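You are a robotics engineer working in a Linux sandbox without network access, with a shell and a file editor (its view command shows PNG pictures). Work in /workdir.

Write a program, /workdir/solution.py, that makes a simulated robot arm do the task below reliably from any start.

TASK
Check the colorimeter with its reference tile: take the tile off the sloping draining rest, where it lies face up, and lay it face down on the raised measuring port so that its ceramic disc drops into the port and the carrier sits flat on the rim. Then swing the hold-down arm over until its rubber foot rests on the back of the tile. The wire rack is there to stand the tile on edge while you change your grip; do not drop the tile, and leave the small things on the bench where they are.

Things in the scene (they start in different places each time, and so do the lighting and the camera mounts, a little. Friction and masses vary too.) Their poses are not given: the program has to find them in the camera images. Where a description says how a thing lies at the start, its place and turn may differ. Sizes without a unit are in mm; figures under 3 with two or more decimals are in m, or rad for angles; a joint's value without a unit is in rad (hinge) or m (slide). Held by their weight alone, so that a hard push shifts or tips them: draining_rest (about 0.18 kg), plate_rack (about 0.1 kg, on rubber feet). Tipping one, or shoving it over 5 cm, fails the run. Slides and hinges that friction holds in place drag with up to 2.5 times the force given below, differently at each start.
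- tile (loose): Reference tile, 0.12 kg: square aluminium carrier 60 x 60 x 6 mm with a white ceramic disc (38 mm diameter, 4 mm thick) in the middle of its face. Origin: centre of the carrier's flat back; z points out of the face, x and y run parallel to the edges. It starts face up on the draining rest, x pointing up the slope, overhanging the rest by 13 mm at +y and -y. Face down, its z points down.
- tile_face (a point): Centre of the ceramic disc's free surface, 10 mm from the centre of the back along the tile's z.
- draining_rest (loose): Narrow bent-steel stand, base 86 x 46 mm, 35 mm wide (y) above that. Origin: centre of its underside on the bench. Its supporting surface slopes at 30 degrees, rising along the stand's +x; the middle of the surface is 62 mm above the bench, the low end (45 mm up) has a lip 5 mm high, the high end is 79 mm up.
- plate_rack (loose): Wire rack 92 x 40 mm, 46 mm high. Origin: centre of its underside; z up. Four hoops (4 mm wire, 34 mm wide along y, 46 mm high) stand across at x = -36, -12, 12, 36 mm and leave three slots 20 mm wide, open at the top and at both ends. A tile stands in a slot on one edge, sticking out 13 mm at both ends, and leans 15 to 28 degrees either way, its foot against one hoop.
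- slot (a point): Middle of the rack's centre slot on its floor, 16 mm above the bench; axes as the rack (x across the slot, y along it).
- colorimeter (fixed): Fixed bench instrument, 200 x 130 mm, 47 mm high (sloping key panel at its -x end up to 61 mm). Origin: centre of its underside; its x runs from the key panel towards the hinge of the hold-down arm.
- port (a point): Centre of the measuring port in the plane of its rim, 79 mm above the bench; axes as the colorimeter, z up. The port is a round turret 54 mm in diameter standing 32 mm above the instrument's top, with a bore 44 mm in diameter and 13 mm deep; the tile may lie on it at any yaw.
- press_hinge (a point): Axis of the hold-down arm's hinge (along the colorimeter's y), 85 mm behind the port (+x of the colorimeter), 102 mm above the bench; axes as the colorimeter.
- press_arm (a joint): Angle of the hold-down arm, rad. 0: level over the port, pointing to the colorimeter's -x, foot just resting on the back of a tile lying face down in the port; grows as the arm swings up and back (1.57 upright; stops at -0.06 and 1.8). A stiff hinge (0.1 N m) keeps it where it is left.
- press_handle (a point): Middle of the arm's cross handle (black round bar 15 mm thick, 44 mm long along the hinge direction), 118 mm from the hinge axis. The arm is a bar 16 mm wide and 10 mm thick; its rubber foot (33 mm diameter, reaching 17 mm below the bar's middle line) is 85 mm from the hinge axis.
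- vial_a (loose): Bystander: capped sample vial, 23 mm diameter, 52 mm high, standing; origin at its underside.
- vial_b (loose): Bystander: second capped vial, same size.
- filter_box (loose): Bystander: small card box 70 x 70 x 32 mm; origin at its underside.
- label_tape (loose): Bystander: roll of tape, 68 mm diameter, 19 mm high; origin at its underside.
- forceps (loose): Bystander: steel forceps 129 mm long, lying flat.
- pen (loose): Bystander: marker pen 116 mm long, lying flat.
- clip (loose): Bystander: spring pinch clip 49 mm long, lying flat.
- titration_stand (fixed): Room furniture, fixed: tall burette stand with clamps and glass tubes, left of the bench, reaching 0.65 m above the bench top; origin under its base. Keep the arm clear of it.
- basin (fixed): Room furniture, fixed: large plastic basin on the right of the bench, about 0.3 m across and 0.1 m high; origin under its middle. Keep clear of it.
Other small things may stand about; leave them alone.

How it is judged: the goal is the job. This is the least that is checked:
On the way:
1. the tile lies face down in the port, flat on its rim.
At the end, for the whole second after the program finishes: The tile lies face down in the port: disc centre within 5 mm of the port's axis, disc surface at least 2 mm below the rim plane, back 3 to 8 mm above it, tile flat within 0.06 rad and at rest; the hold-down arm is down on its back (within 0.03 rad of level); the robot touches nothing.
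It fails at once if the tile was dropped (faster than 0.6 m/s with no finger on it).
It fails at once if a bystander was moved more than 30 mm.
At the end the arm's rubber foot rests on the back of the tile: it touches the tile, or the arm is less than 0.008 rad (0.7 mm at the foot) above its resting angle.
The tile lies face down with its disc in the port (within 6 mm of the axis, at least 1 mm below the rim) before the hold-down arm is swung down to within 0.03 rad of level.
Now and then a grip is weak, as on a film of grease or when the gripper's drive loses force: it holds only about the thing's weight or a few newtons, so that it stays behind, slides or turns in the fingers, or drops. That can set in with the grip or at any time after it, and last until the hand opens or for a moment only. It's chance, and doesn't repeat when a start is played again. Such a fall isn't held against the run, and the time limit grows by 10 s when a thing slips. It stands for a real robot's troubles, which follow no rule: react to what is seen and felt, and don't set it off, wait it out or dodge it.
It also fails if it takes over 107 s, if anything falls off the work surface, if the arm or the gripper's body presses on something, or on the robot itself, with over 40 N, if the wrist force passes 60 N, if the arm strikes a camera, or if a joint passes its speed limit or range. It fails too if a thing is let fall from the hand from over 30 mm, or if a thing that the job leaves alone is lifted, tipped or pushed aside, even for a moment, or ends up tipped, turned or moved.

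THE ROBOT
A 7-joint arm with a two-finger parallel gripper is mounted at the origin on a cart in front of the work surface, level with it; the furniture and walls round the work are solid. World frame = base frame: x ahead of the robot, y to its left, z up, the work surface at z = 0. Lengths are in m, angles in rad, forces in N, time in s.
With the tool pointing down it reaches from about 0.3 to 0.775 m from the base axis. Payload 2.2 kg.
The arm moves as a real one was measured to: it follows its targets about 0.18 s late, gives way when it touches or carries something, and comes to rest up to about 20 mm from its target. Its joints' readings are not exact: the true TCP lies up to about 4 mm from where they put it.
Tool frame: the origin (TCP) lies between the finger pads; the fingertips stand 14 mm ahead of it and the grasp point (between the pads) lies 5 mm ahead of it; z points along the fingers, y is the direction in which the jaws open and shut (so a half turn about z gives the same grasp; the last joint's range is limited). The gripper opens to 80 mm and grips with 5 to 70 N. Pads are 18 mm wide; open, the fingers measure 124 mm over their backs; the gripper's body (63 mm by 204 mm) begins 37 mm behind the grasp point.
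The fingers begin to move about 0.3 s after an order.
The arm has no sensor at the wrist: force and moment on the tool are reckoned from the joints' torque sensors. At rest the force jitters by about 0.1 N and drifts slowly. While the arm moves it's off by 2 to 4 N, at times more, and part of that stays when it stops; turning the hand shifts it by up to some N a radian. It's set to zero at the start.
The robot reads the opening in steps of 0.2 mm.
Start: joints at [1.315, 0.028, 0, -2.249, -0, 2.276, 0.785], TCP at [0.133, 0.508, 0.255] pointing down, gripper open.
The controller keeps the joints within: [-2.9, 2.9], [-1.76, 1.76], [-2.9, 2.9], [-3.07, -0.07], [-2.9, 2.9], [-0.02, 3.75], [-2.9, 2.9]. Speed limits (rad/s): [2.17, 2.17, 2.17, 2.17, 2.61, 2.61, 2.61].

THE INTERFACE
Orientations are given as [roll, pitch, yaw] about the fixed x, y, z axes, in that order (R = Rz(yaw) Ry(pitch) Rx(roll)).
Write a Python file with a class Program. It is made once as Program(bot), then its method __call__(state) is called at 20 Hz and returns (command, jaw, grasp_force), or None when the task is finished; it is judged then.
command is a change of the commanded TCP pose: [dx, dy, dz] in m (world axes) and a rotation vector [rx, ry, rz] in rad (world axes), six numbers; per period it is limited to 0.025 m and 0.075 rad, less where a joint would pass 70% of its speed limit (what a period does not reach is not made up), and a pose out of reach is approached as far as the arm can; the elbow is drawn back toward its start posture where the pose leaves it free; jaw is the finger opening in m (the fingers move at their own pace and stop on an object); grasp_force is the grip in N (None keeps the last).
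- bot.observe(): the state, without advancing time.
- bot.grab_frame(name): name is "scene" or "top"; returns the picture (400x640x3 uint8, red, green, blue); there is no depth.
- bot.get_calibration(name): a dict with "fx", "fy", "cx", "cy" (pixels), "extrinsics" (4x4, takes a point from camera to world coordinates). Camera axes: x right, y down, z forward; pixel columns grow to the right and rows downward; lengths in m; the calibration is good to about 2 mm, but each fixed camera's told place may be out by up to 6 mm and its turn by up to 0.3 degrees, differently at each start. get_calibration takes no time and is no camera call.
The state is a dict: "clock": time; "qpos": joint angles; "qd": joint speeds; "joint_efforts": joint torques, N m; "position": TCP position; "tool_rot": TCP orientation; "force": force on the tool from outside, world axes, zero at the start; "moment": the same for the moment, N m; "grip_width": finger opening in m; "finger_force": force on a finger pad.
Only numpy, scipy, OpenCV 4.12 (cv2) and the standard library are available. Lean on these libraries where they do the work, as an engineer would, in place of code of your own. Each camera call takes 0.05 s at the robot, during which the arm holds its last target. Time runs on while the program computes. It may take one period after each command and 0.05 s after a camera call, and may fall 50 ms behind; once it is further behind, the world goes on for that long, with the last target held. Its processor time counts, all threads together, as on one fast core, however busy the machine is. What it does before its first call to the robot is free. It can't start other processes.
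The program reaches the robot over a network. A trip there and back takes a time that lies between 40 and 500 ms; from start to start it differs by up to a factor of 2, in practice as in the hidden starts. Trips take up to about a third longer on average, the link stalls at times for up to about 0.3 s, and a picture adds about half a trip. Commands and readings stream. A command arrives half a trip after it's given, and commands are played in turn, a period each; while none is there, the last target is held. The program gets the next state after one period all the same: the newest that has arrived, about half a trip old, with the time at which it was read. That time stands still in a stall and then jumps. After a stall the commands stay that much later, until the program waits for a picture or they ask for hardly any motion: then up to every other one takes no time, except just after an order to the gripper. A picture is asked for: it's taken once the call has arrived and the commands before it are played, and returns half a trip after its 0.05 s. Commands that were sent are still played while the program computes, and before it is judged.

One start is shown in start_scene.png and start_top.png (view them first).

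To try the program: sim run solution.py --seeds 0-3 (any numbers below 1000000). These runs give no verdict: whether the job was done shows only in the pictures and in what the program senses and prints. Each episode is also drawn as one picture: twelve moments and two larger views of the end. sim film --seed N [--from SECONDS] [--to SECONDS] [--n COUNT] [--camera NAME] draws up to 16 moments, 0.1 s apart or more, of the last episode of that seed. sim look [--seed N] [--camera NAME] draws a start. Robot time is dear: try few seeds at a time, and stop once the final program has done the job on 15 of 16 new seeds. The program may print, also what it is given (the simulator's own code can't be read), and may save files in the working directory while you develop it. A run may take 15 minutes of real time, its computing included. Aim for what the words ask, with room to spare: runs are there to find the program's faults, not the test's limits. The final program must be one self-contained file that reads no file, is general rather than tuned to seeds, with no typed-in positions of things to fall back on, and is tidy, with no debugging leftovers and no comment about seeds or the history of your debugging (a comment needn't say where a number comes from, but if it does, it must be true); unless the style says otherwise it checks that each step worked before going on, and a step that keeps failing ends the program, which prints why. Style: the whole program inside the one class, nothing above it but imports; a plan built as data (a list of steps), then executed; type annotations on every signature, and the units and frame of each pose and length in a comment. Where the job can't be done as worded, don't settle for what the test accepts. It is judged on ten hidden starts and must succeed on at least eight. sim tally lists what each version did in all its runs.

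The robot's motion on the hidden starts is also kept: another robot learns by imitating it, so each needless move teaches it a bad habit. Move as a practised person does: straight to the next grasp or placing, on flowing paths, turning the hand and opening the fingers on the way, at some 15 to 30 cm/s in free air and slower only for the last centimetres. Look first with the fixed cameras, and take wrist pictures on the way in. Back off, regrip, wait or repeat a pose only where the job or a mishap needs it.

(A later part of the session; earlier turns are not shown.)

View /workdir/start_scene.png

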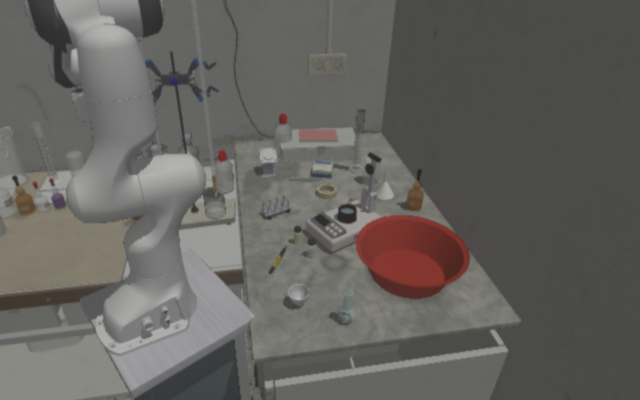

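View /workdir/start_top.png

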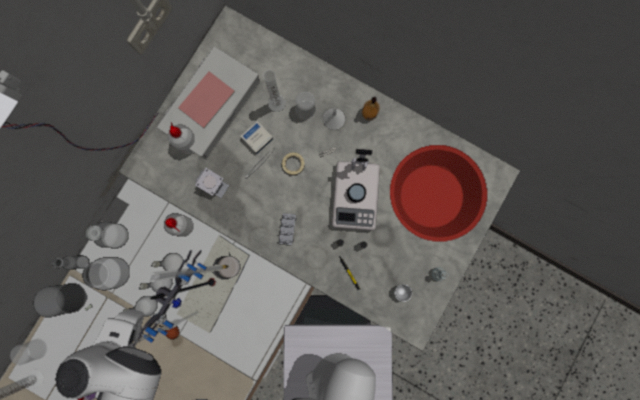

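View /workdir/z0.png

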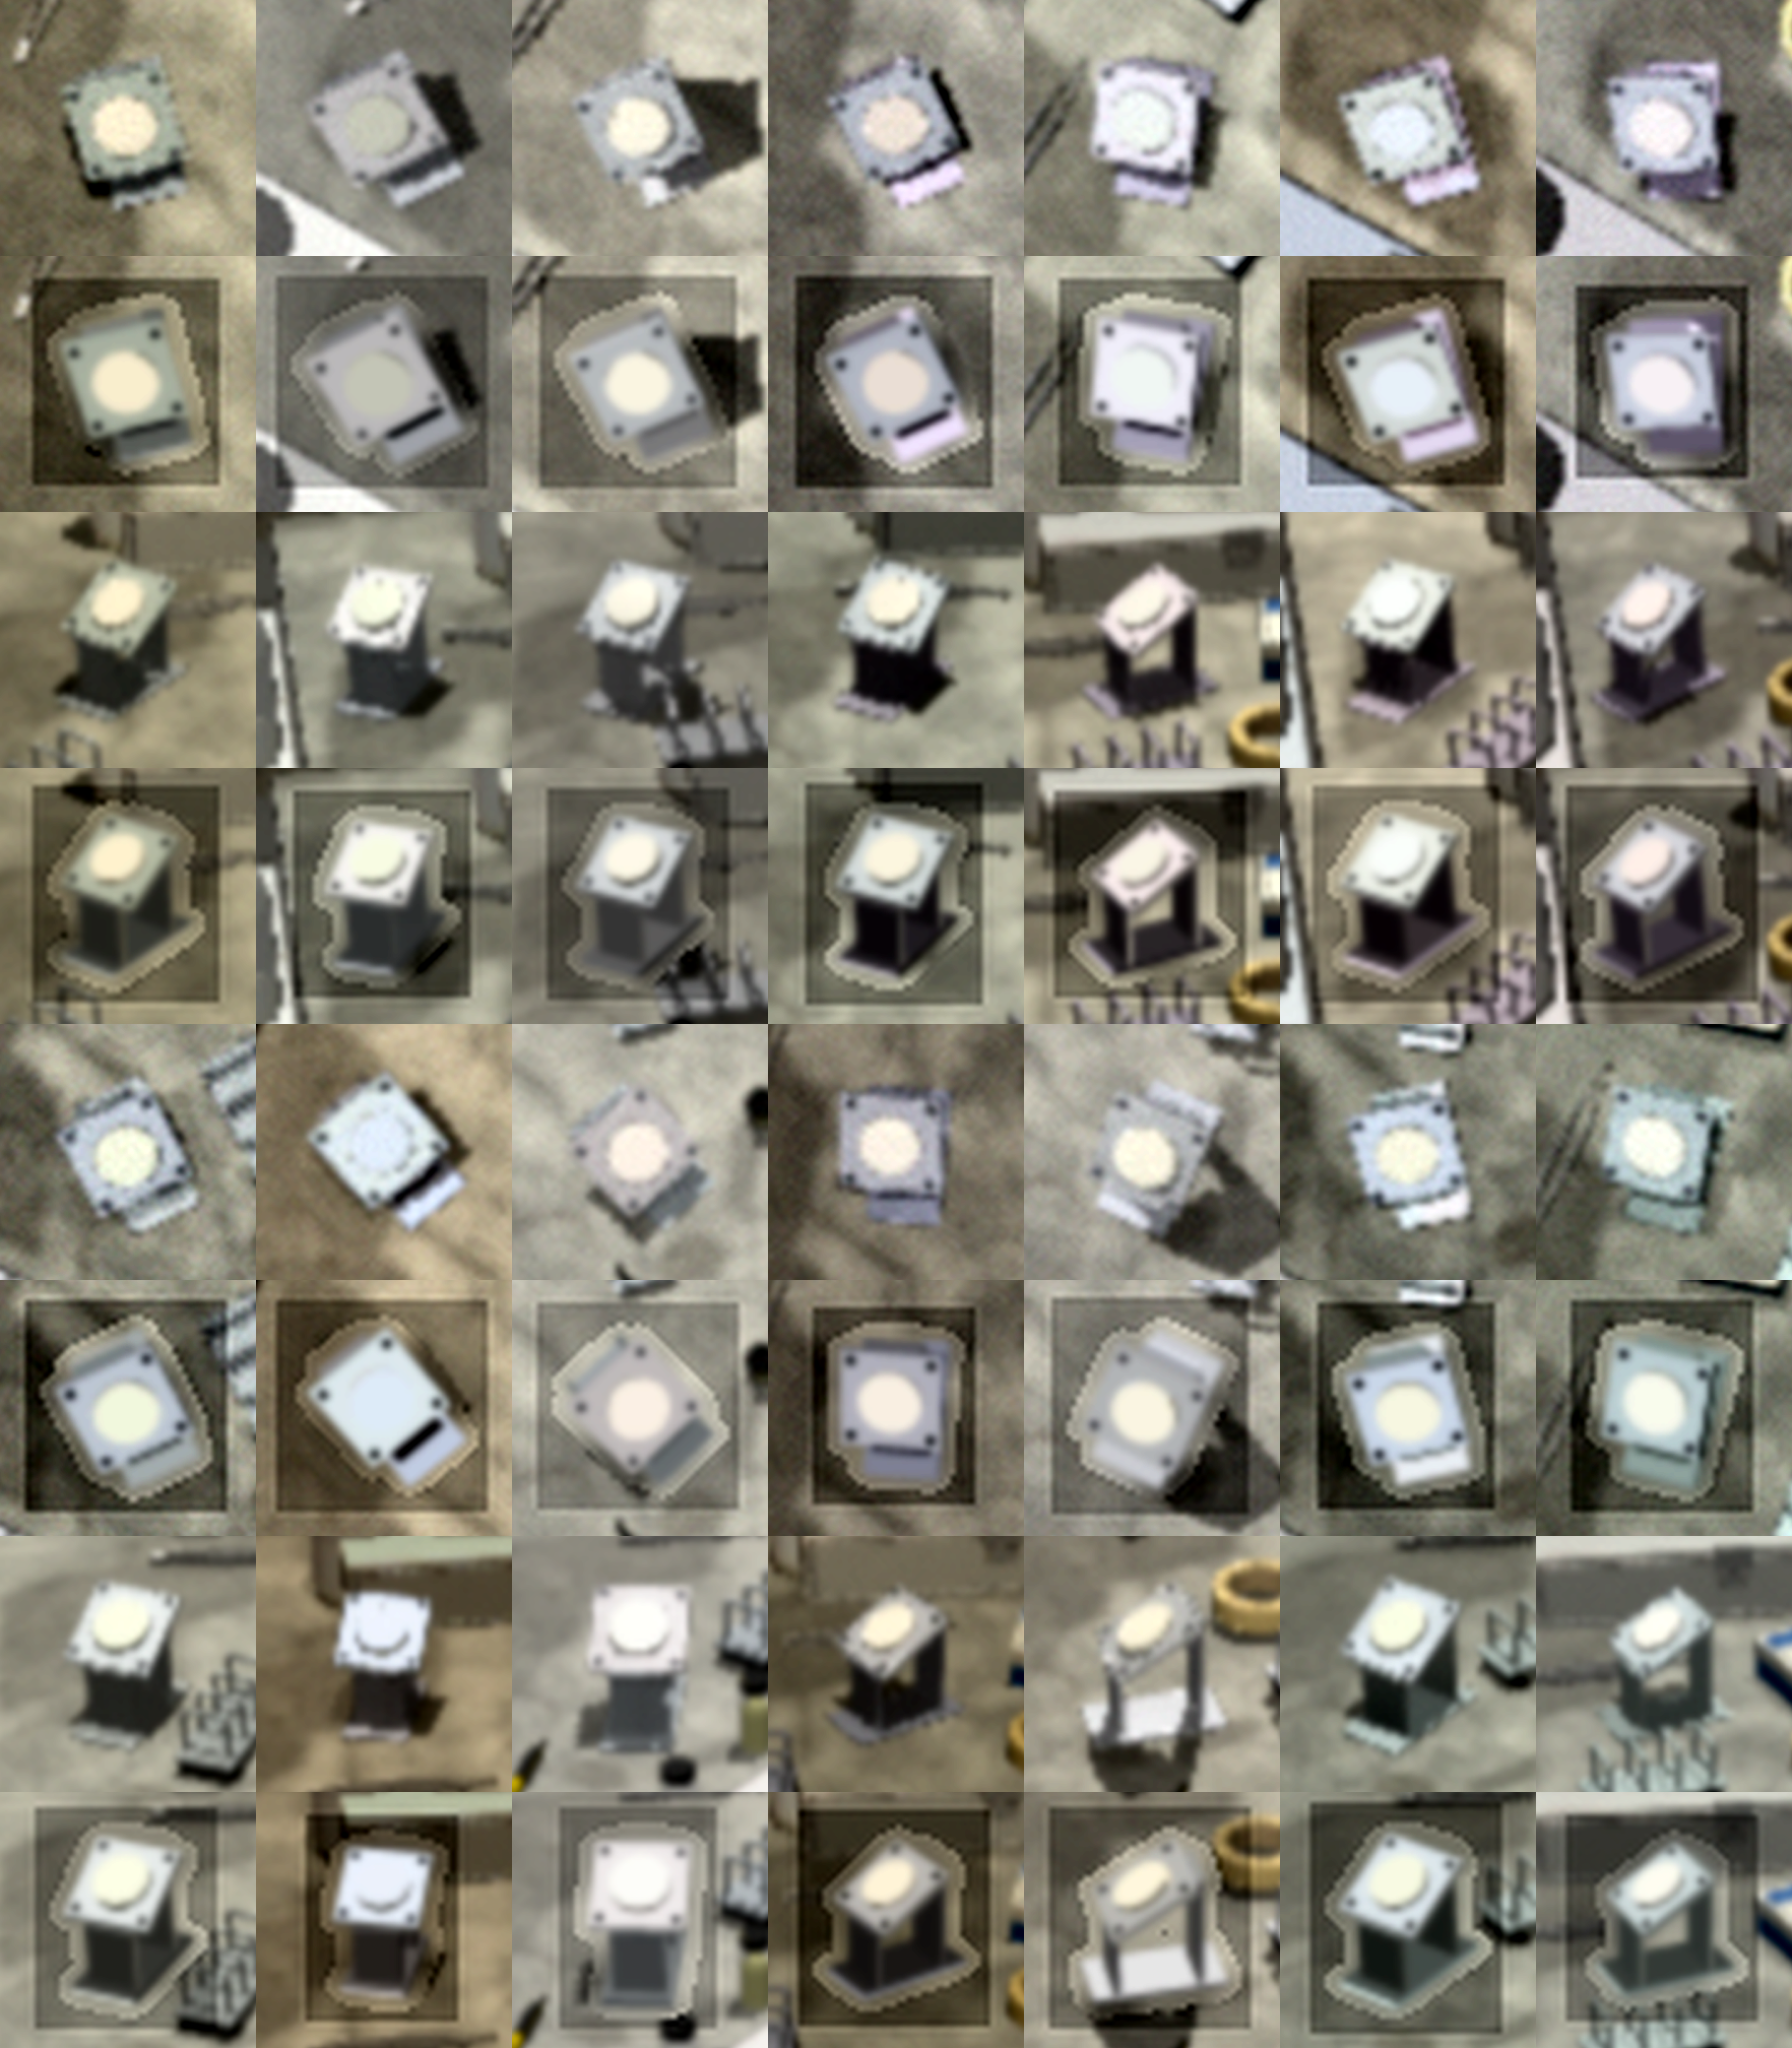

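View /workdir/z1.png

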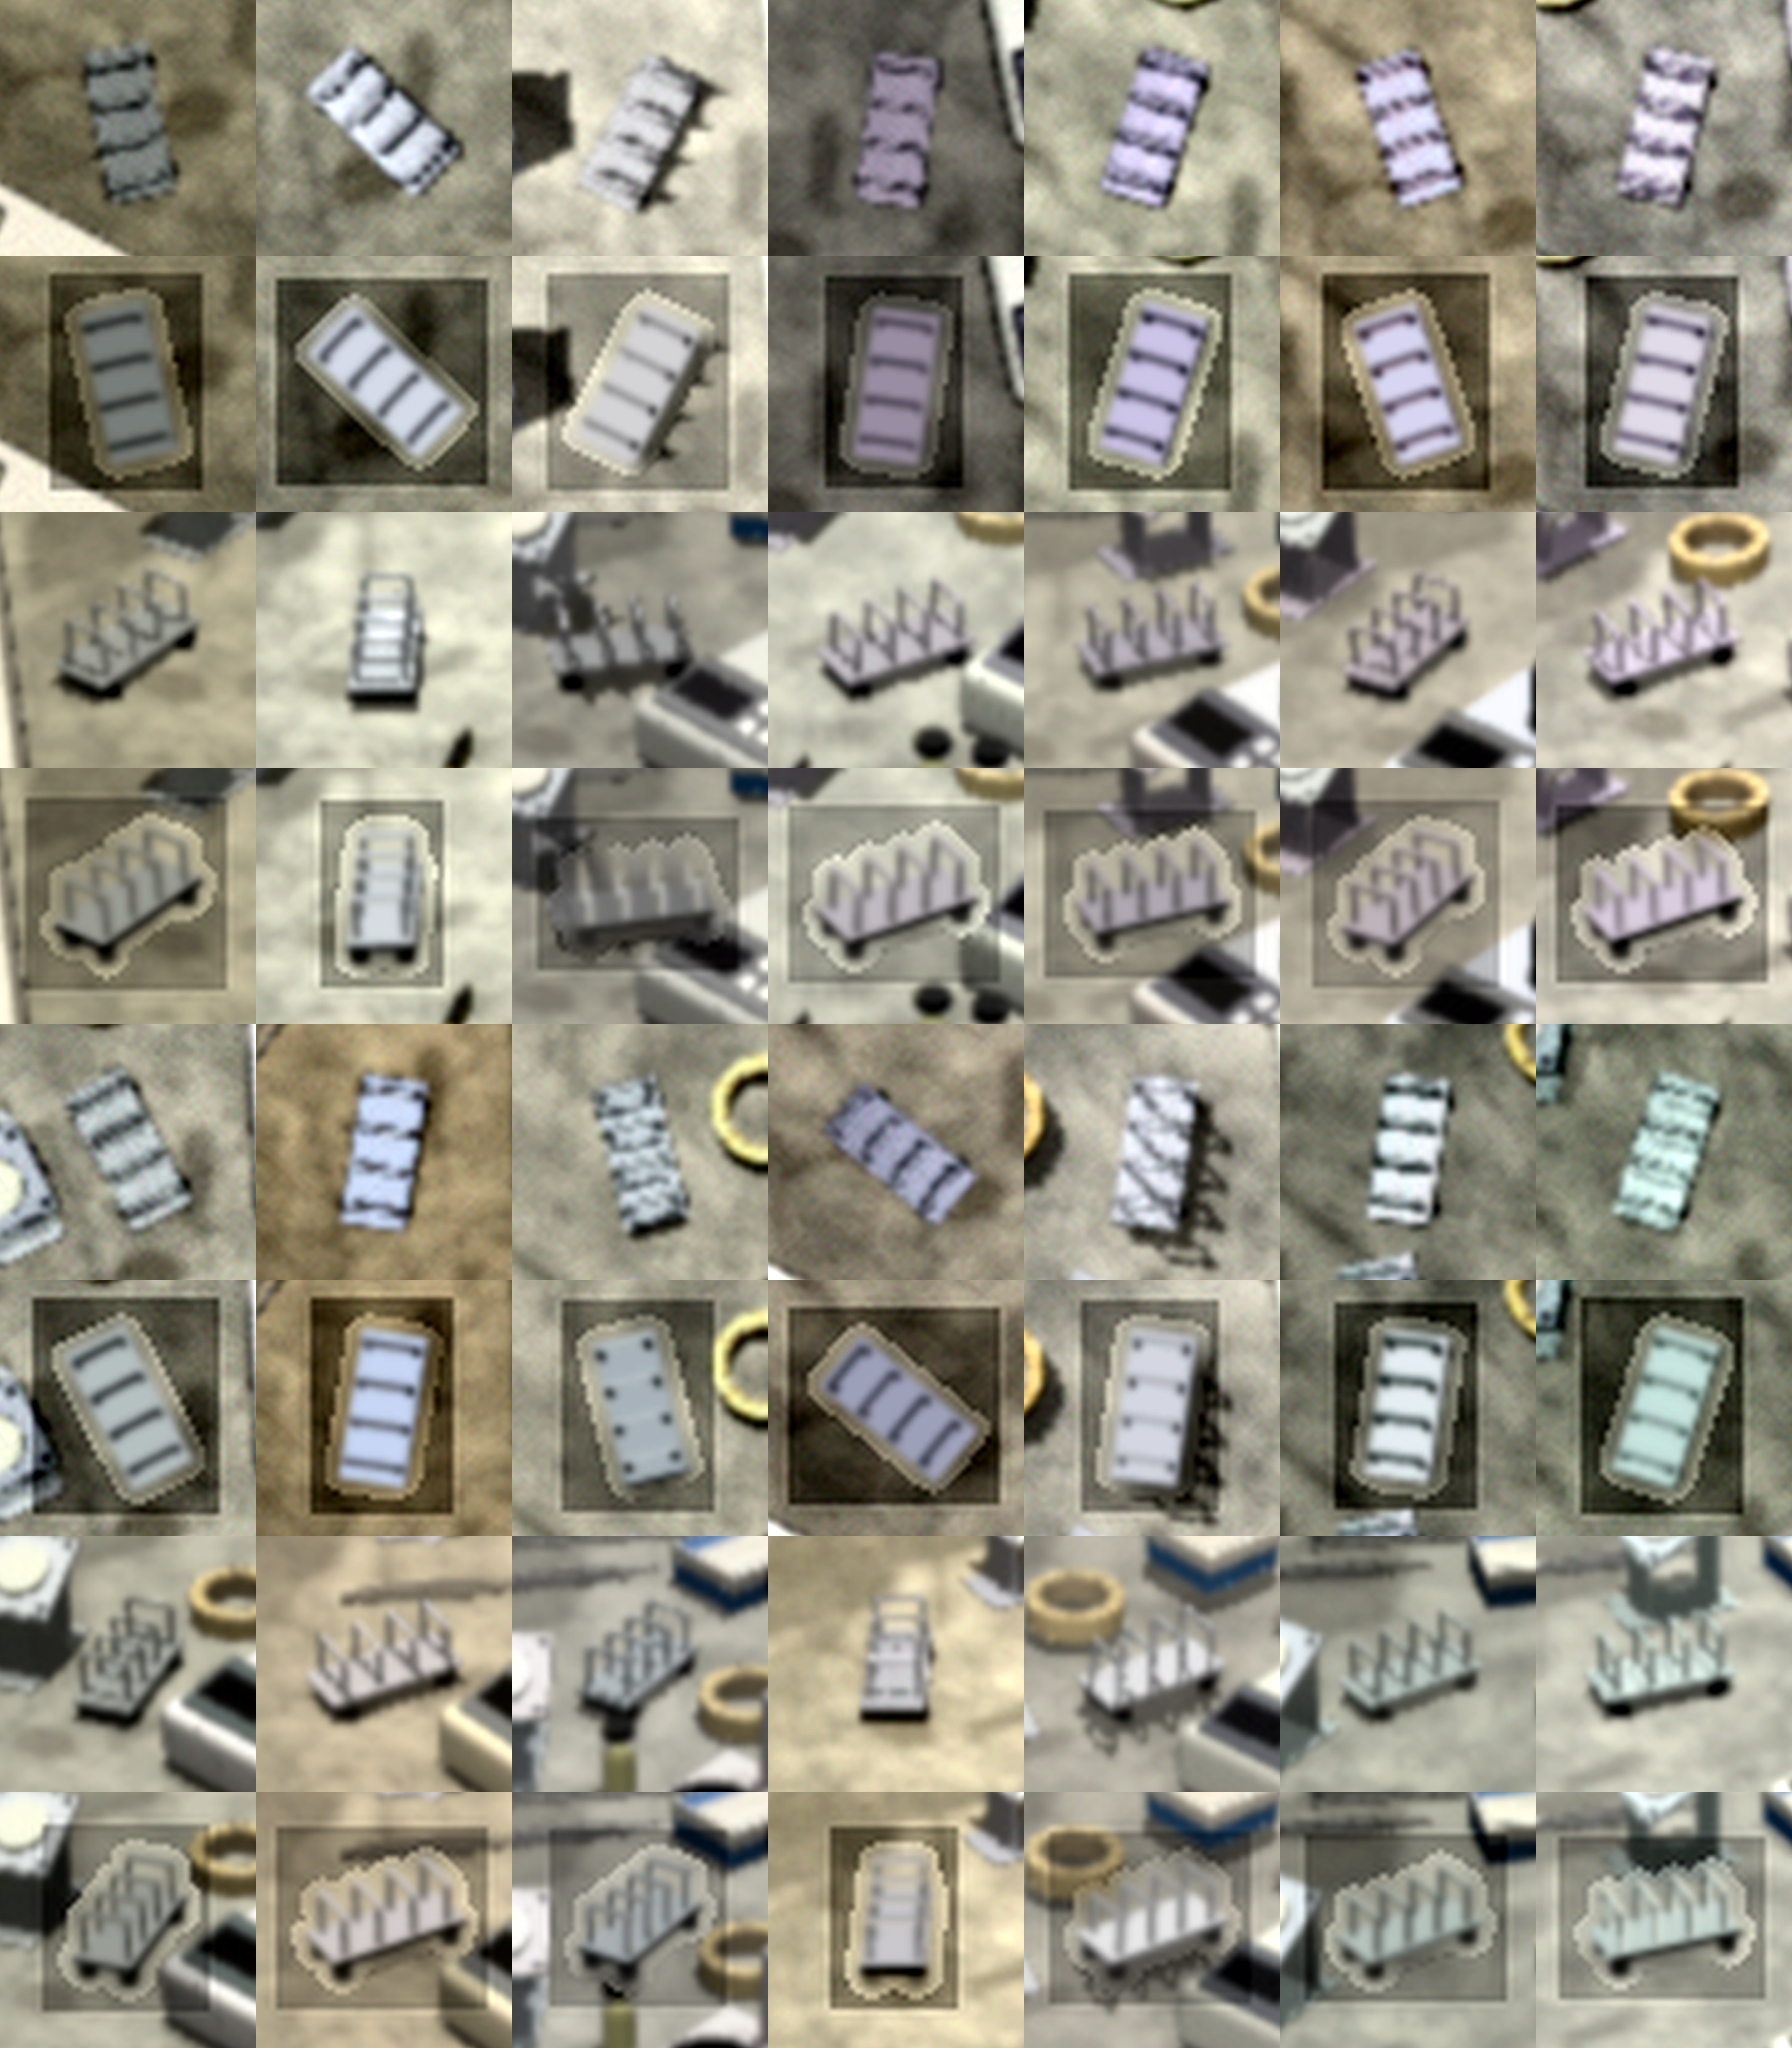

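```bash
cd /workdir; cat > mod.py <<'E'
from vis import *
V=Vis();pr=V.prism;po=V.pose
def tile(so=24,sr=5):
    return pr('carrier',(60,60,6),(0,0,3))+sum((pr('black',(sr,sr,0),(a*so,b*so,6),8) for a in(-1,1) for b in(-1,1)),[])+pr('disc',(38,38,4),(0,0,8),16)
SL=po((0,0,.062),pitch=-np.pi/6)
def rest(bt=3,l0=-27,l1=27,bx=0,tx=-3,tz=0,so=24,sr=5,th=3):
    f=pr('base',(86,46,bt),(bx,0,bt/2))+pr('far',(12,46,0),(bx+37,0,bt))+pr('near',(12,46,0),(bx-37,0,bt))+pr('steel',(th,35,59+l1*.577),(l1,0,(59+l1*.577)/2+1))+pr('steel',(th,35,59+l0*.577),(l0,0,(59+l0*.577)/2+1))+pr('top',(68,35,3),(0,0,-1.5),frame=SL)
    return f+[(m,(v+[tx/1e3,0,tz/1e3])@SL[:3,:3].T+SL[:3,3]) for m,v in tile(so,sr)]
def rack(t=4,fx=38,fy=14,fd=13,ly=15,tz=44,pz=15,bz=17,pl=92,pw=40,w=3.2):
    f=sum((pr('black',(fd,fd,pz-t),(a*fx,b*fy,(pz-t)/2),8) for a in(-1,1) for b in(-1,1)),[])+pr('plate',(pl,pw,t),(0,0,pz-t/2))
    for x in(36,12,-12,-36): f+=pr('foot',(w,2*ly+w,w),(x,0,bz))
    for x in(36,12,-12,-36): f+=pr('wire',(w,w,tz-16),(x,ly,(tz+16)/2))+pr('wire',(w,w,tz-16),(x,-ly,(tz+16)/2))+pr('bar',(w,2*ly+w,w),(x,0,tz))
    return f
def port(fz=66,fd=44,od=54):
    return pr('black',(od,od,32),(0,0,63),24)+pr('blackrim',(od,od,0),(0,0,79),24)+pr('window',(fd,fd,0),(0,0,fz),24)
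def panel(px=-72,pz=55,pl=46,pw=116,sl=15):
    return pr('panel',(pl,pw,0),(0,0,0),frame=po((px/1e3,0,pz/1e3),pitch=-sl/57.3))
E
cat > t10.py <<'E'
from t9 import *; import inspect; from multiprocessing import Pool
F0=pickle.load(open('data/fit0.pkl','rb'))
def job(a):
    k,s=a; fn=(rest,rack)[k]; D={n:p.default for n,p in inspect.signature(fn).parameters.items()}; names=list(D)[:-1]
    P,yaw,o=F0[k][s];vs=views(s);O=offs(vs[1],P)
    def build(x,n): return [(V.shape(fn(**{m:D[m]+d for m,d in zip(names,x[5:])})),po(P+[x[0],x[1],0]+(o+x[3:5]@O if n=='scene' else 0),yaw+x[2]))]
    x,H,res,it=V.fit(vs,build,[.01,.01,.3,.01,.01]+[1.5]*len(names),[.001,.001,.03,.001,.001]+[.7]*len(names),12)
    return {m:D[m]+d for m,d in zip(names,x[5:])}
for k in(0,1):
    r=Pool(4).map(job,[(k,s) for s in range(24)])
    for m in r[0]: v=[a[m] for a in r]; print(m,np.percentile(v,[25,50,75]).round(1))
for b in(.55,.65,.75,.85,.95):
    V.BLUR=b;sh=V.shape(rest());c=[]
    for s in range(12):
        P,yaw,o=F0[0][s]; c.append([V.compare(v,lambda x,n:[(sh,po(P+(o if n=='scene' else 0),yaw))],np.zeros(1),[0])[2]['cost'] for v in views(s)])
    print(b,np.sum(c,0))
E
export OMP_NUM_THREADS=1 OPENBLAS_NUM_THREADS=1; python3 t10.py
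python3 - <<'E'
import sys; sys.path.insert(0,'/workdir')
from t1 import *
rows=[]
for n in('top','scene'):
    rows.append(np.hstack([st(crop(load(s)[n][0],proj(load(s)[n+'_cal'],w(s,2,.079)+[.02,0,.02]),50,6)) for s in(1,7,8)]))
cv2.imwrite('/workdir/z.png',np.vstack(rows)[...,::-1])
E
```

View /workdir/z.png

```text
bt [2.5 3.2 3.7]
l0 [-26.2 -25.9 -24.8]
l1 [25.  26.  27.2]
bx [-2.  -1.2 -0.2]
tx [-2.7 -2.2 -1.7]
tz [-1.3 -0.6  0.2]
so [24.2 24.3 24.3]
sr [4.  4.1 4.2]
t [ 8.   9.1 11. ]
fx [34.2 34.9 35.5]
fy [12.9 13.7 14.2]
fd [13.7 15.1 15.8]
ly [14.8 14.8 15.2]
tz [43.7 44.3 44.8]
pz [12.7 13.6 14.2]
bz [15.7 16.8 17.4]
pl [89.5 90.  90.4]
pw [37.6 38.3 38.8]
0.55 [4701.0499556  4798.05333254]
0.65 [4447.64569304 4424.29433584]
0.75 [4343.02084775 4270.12840417]
0.85 [4347.79678529 4271.13086009]
0.95 [4412.89489166 4381.10556296]
```

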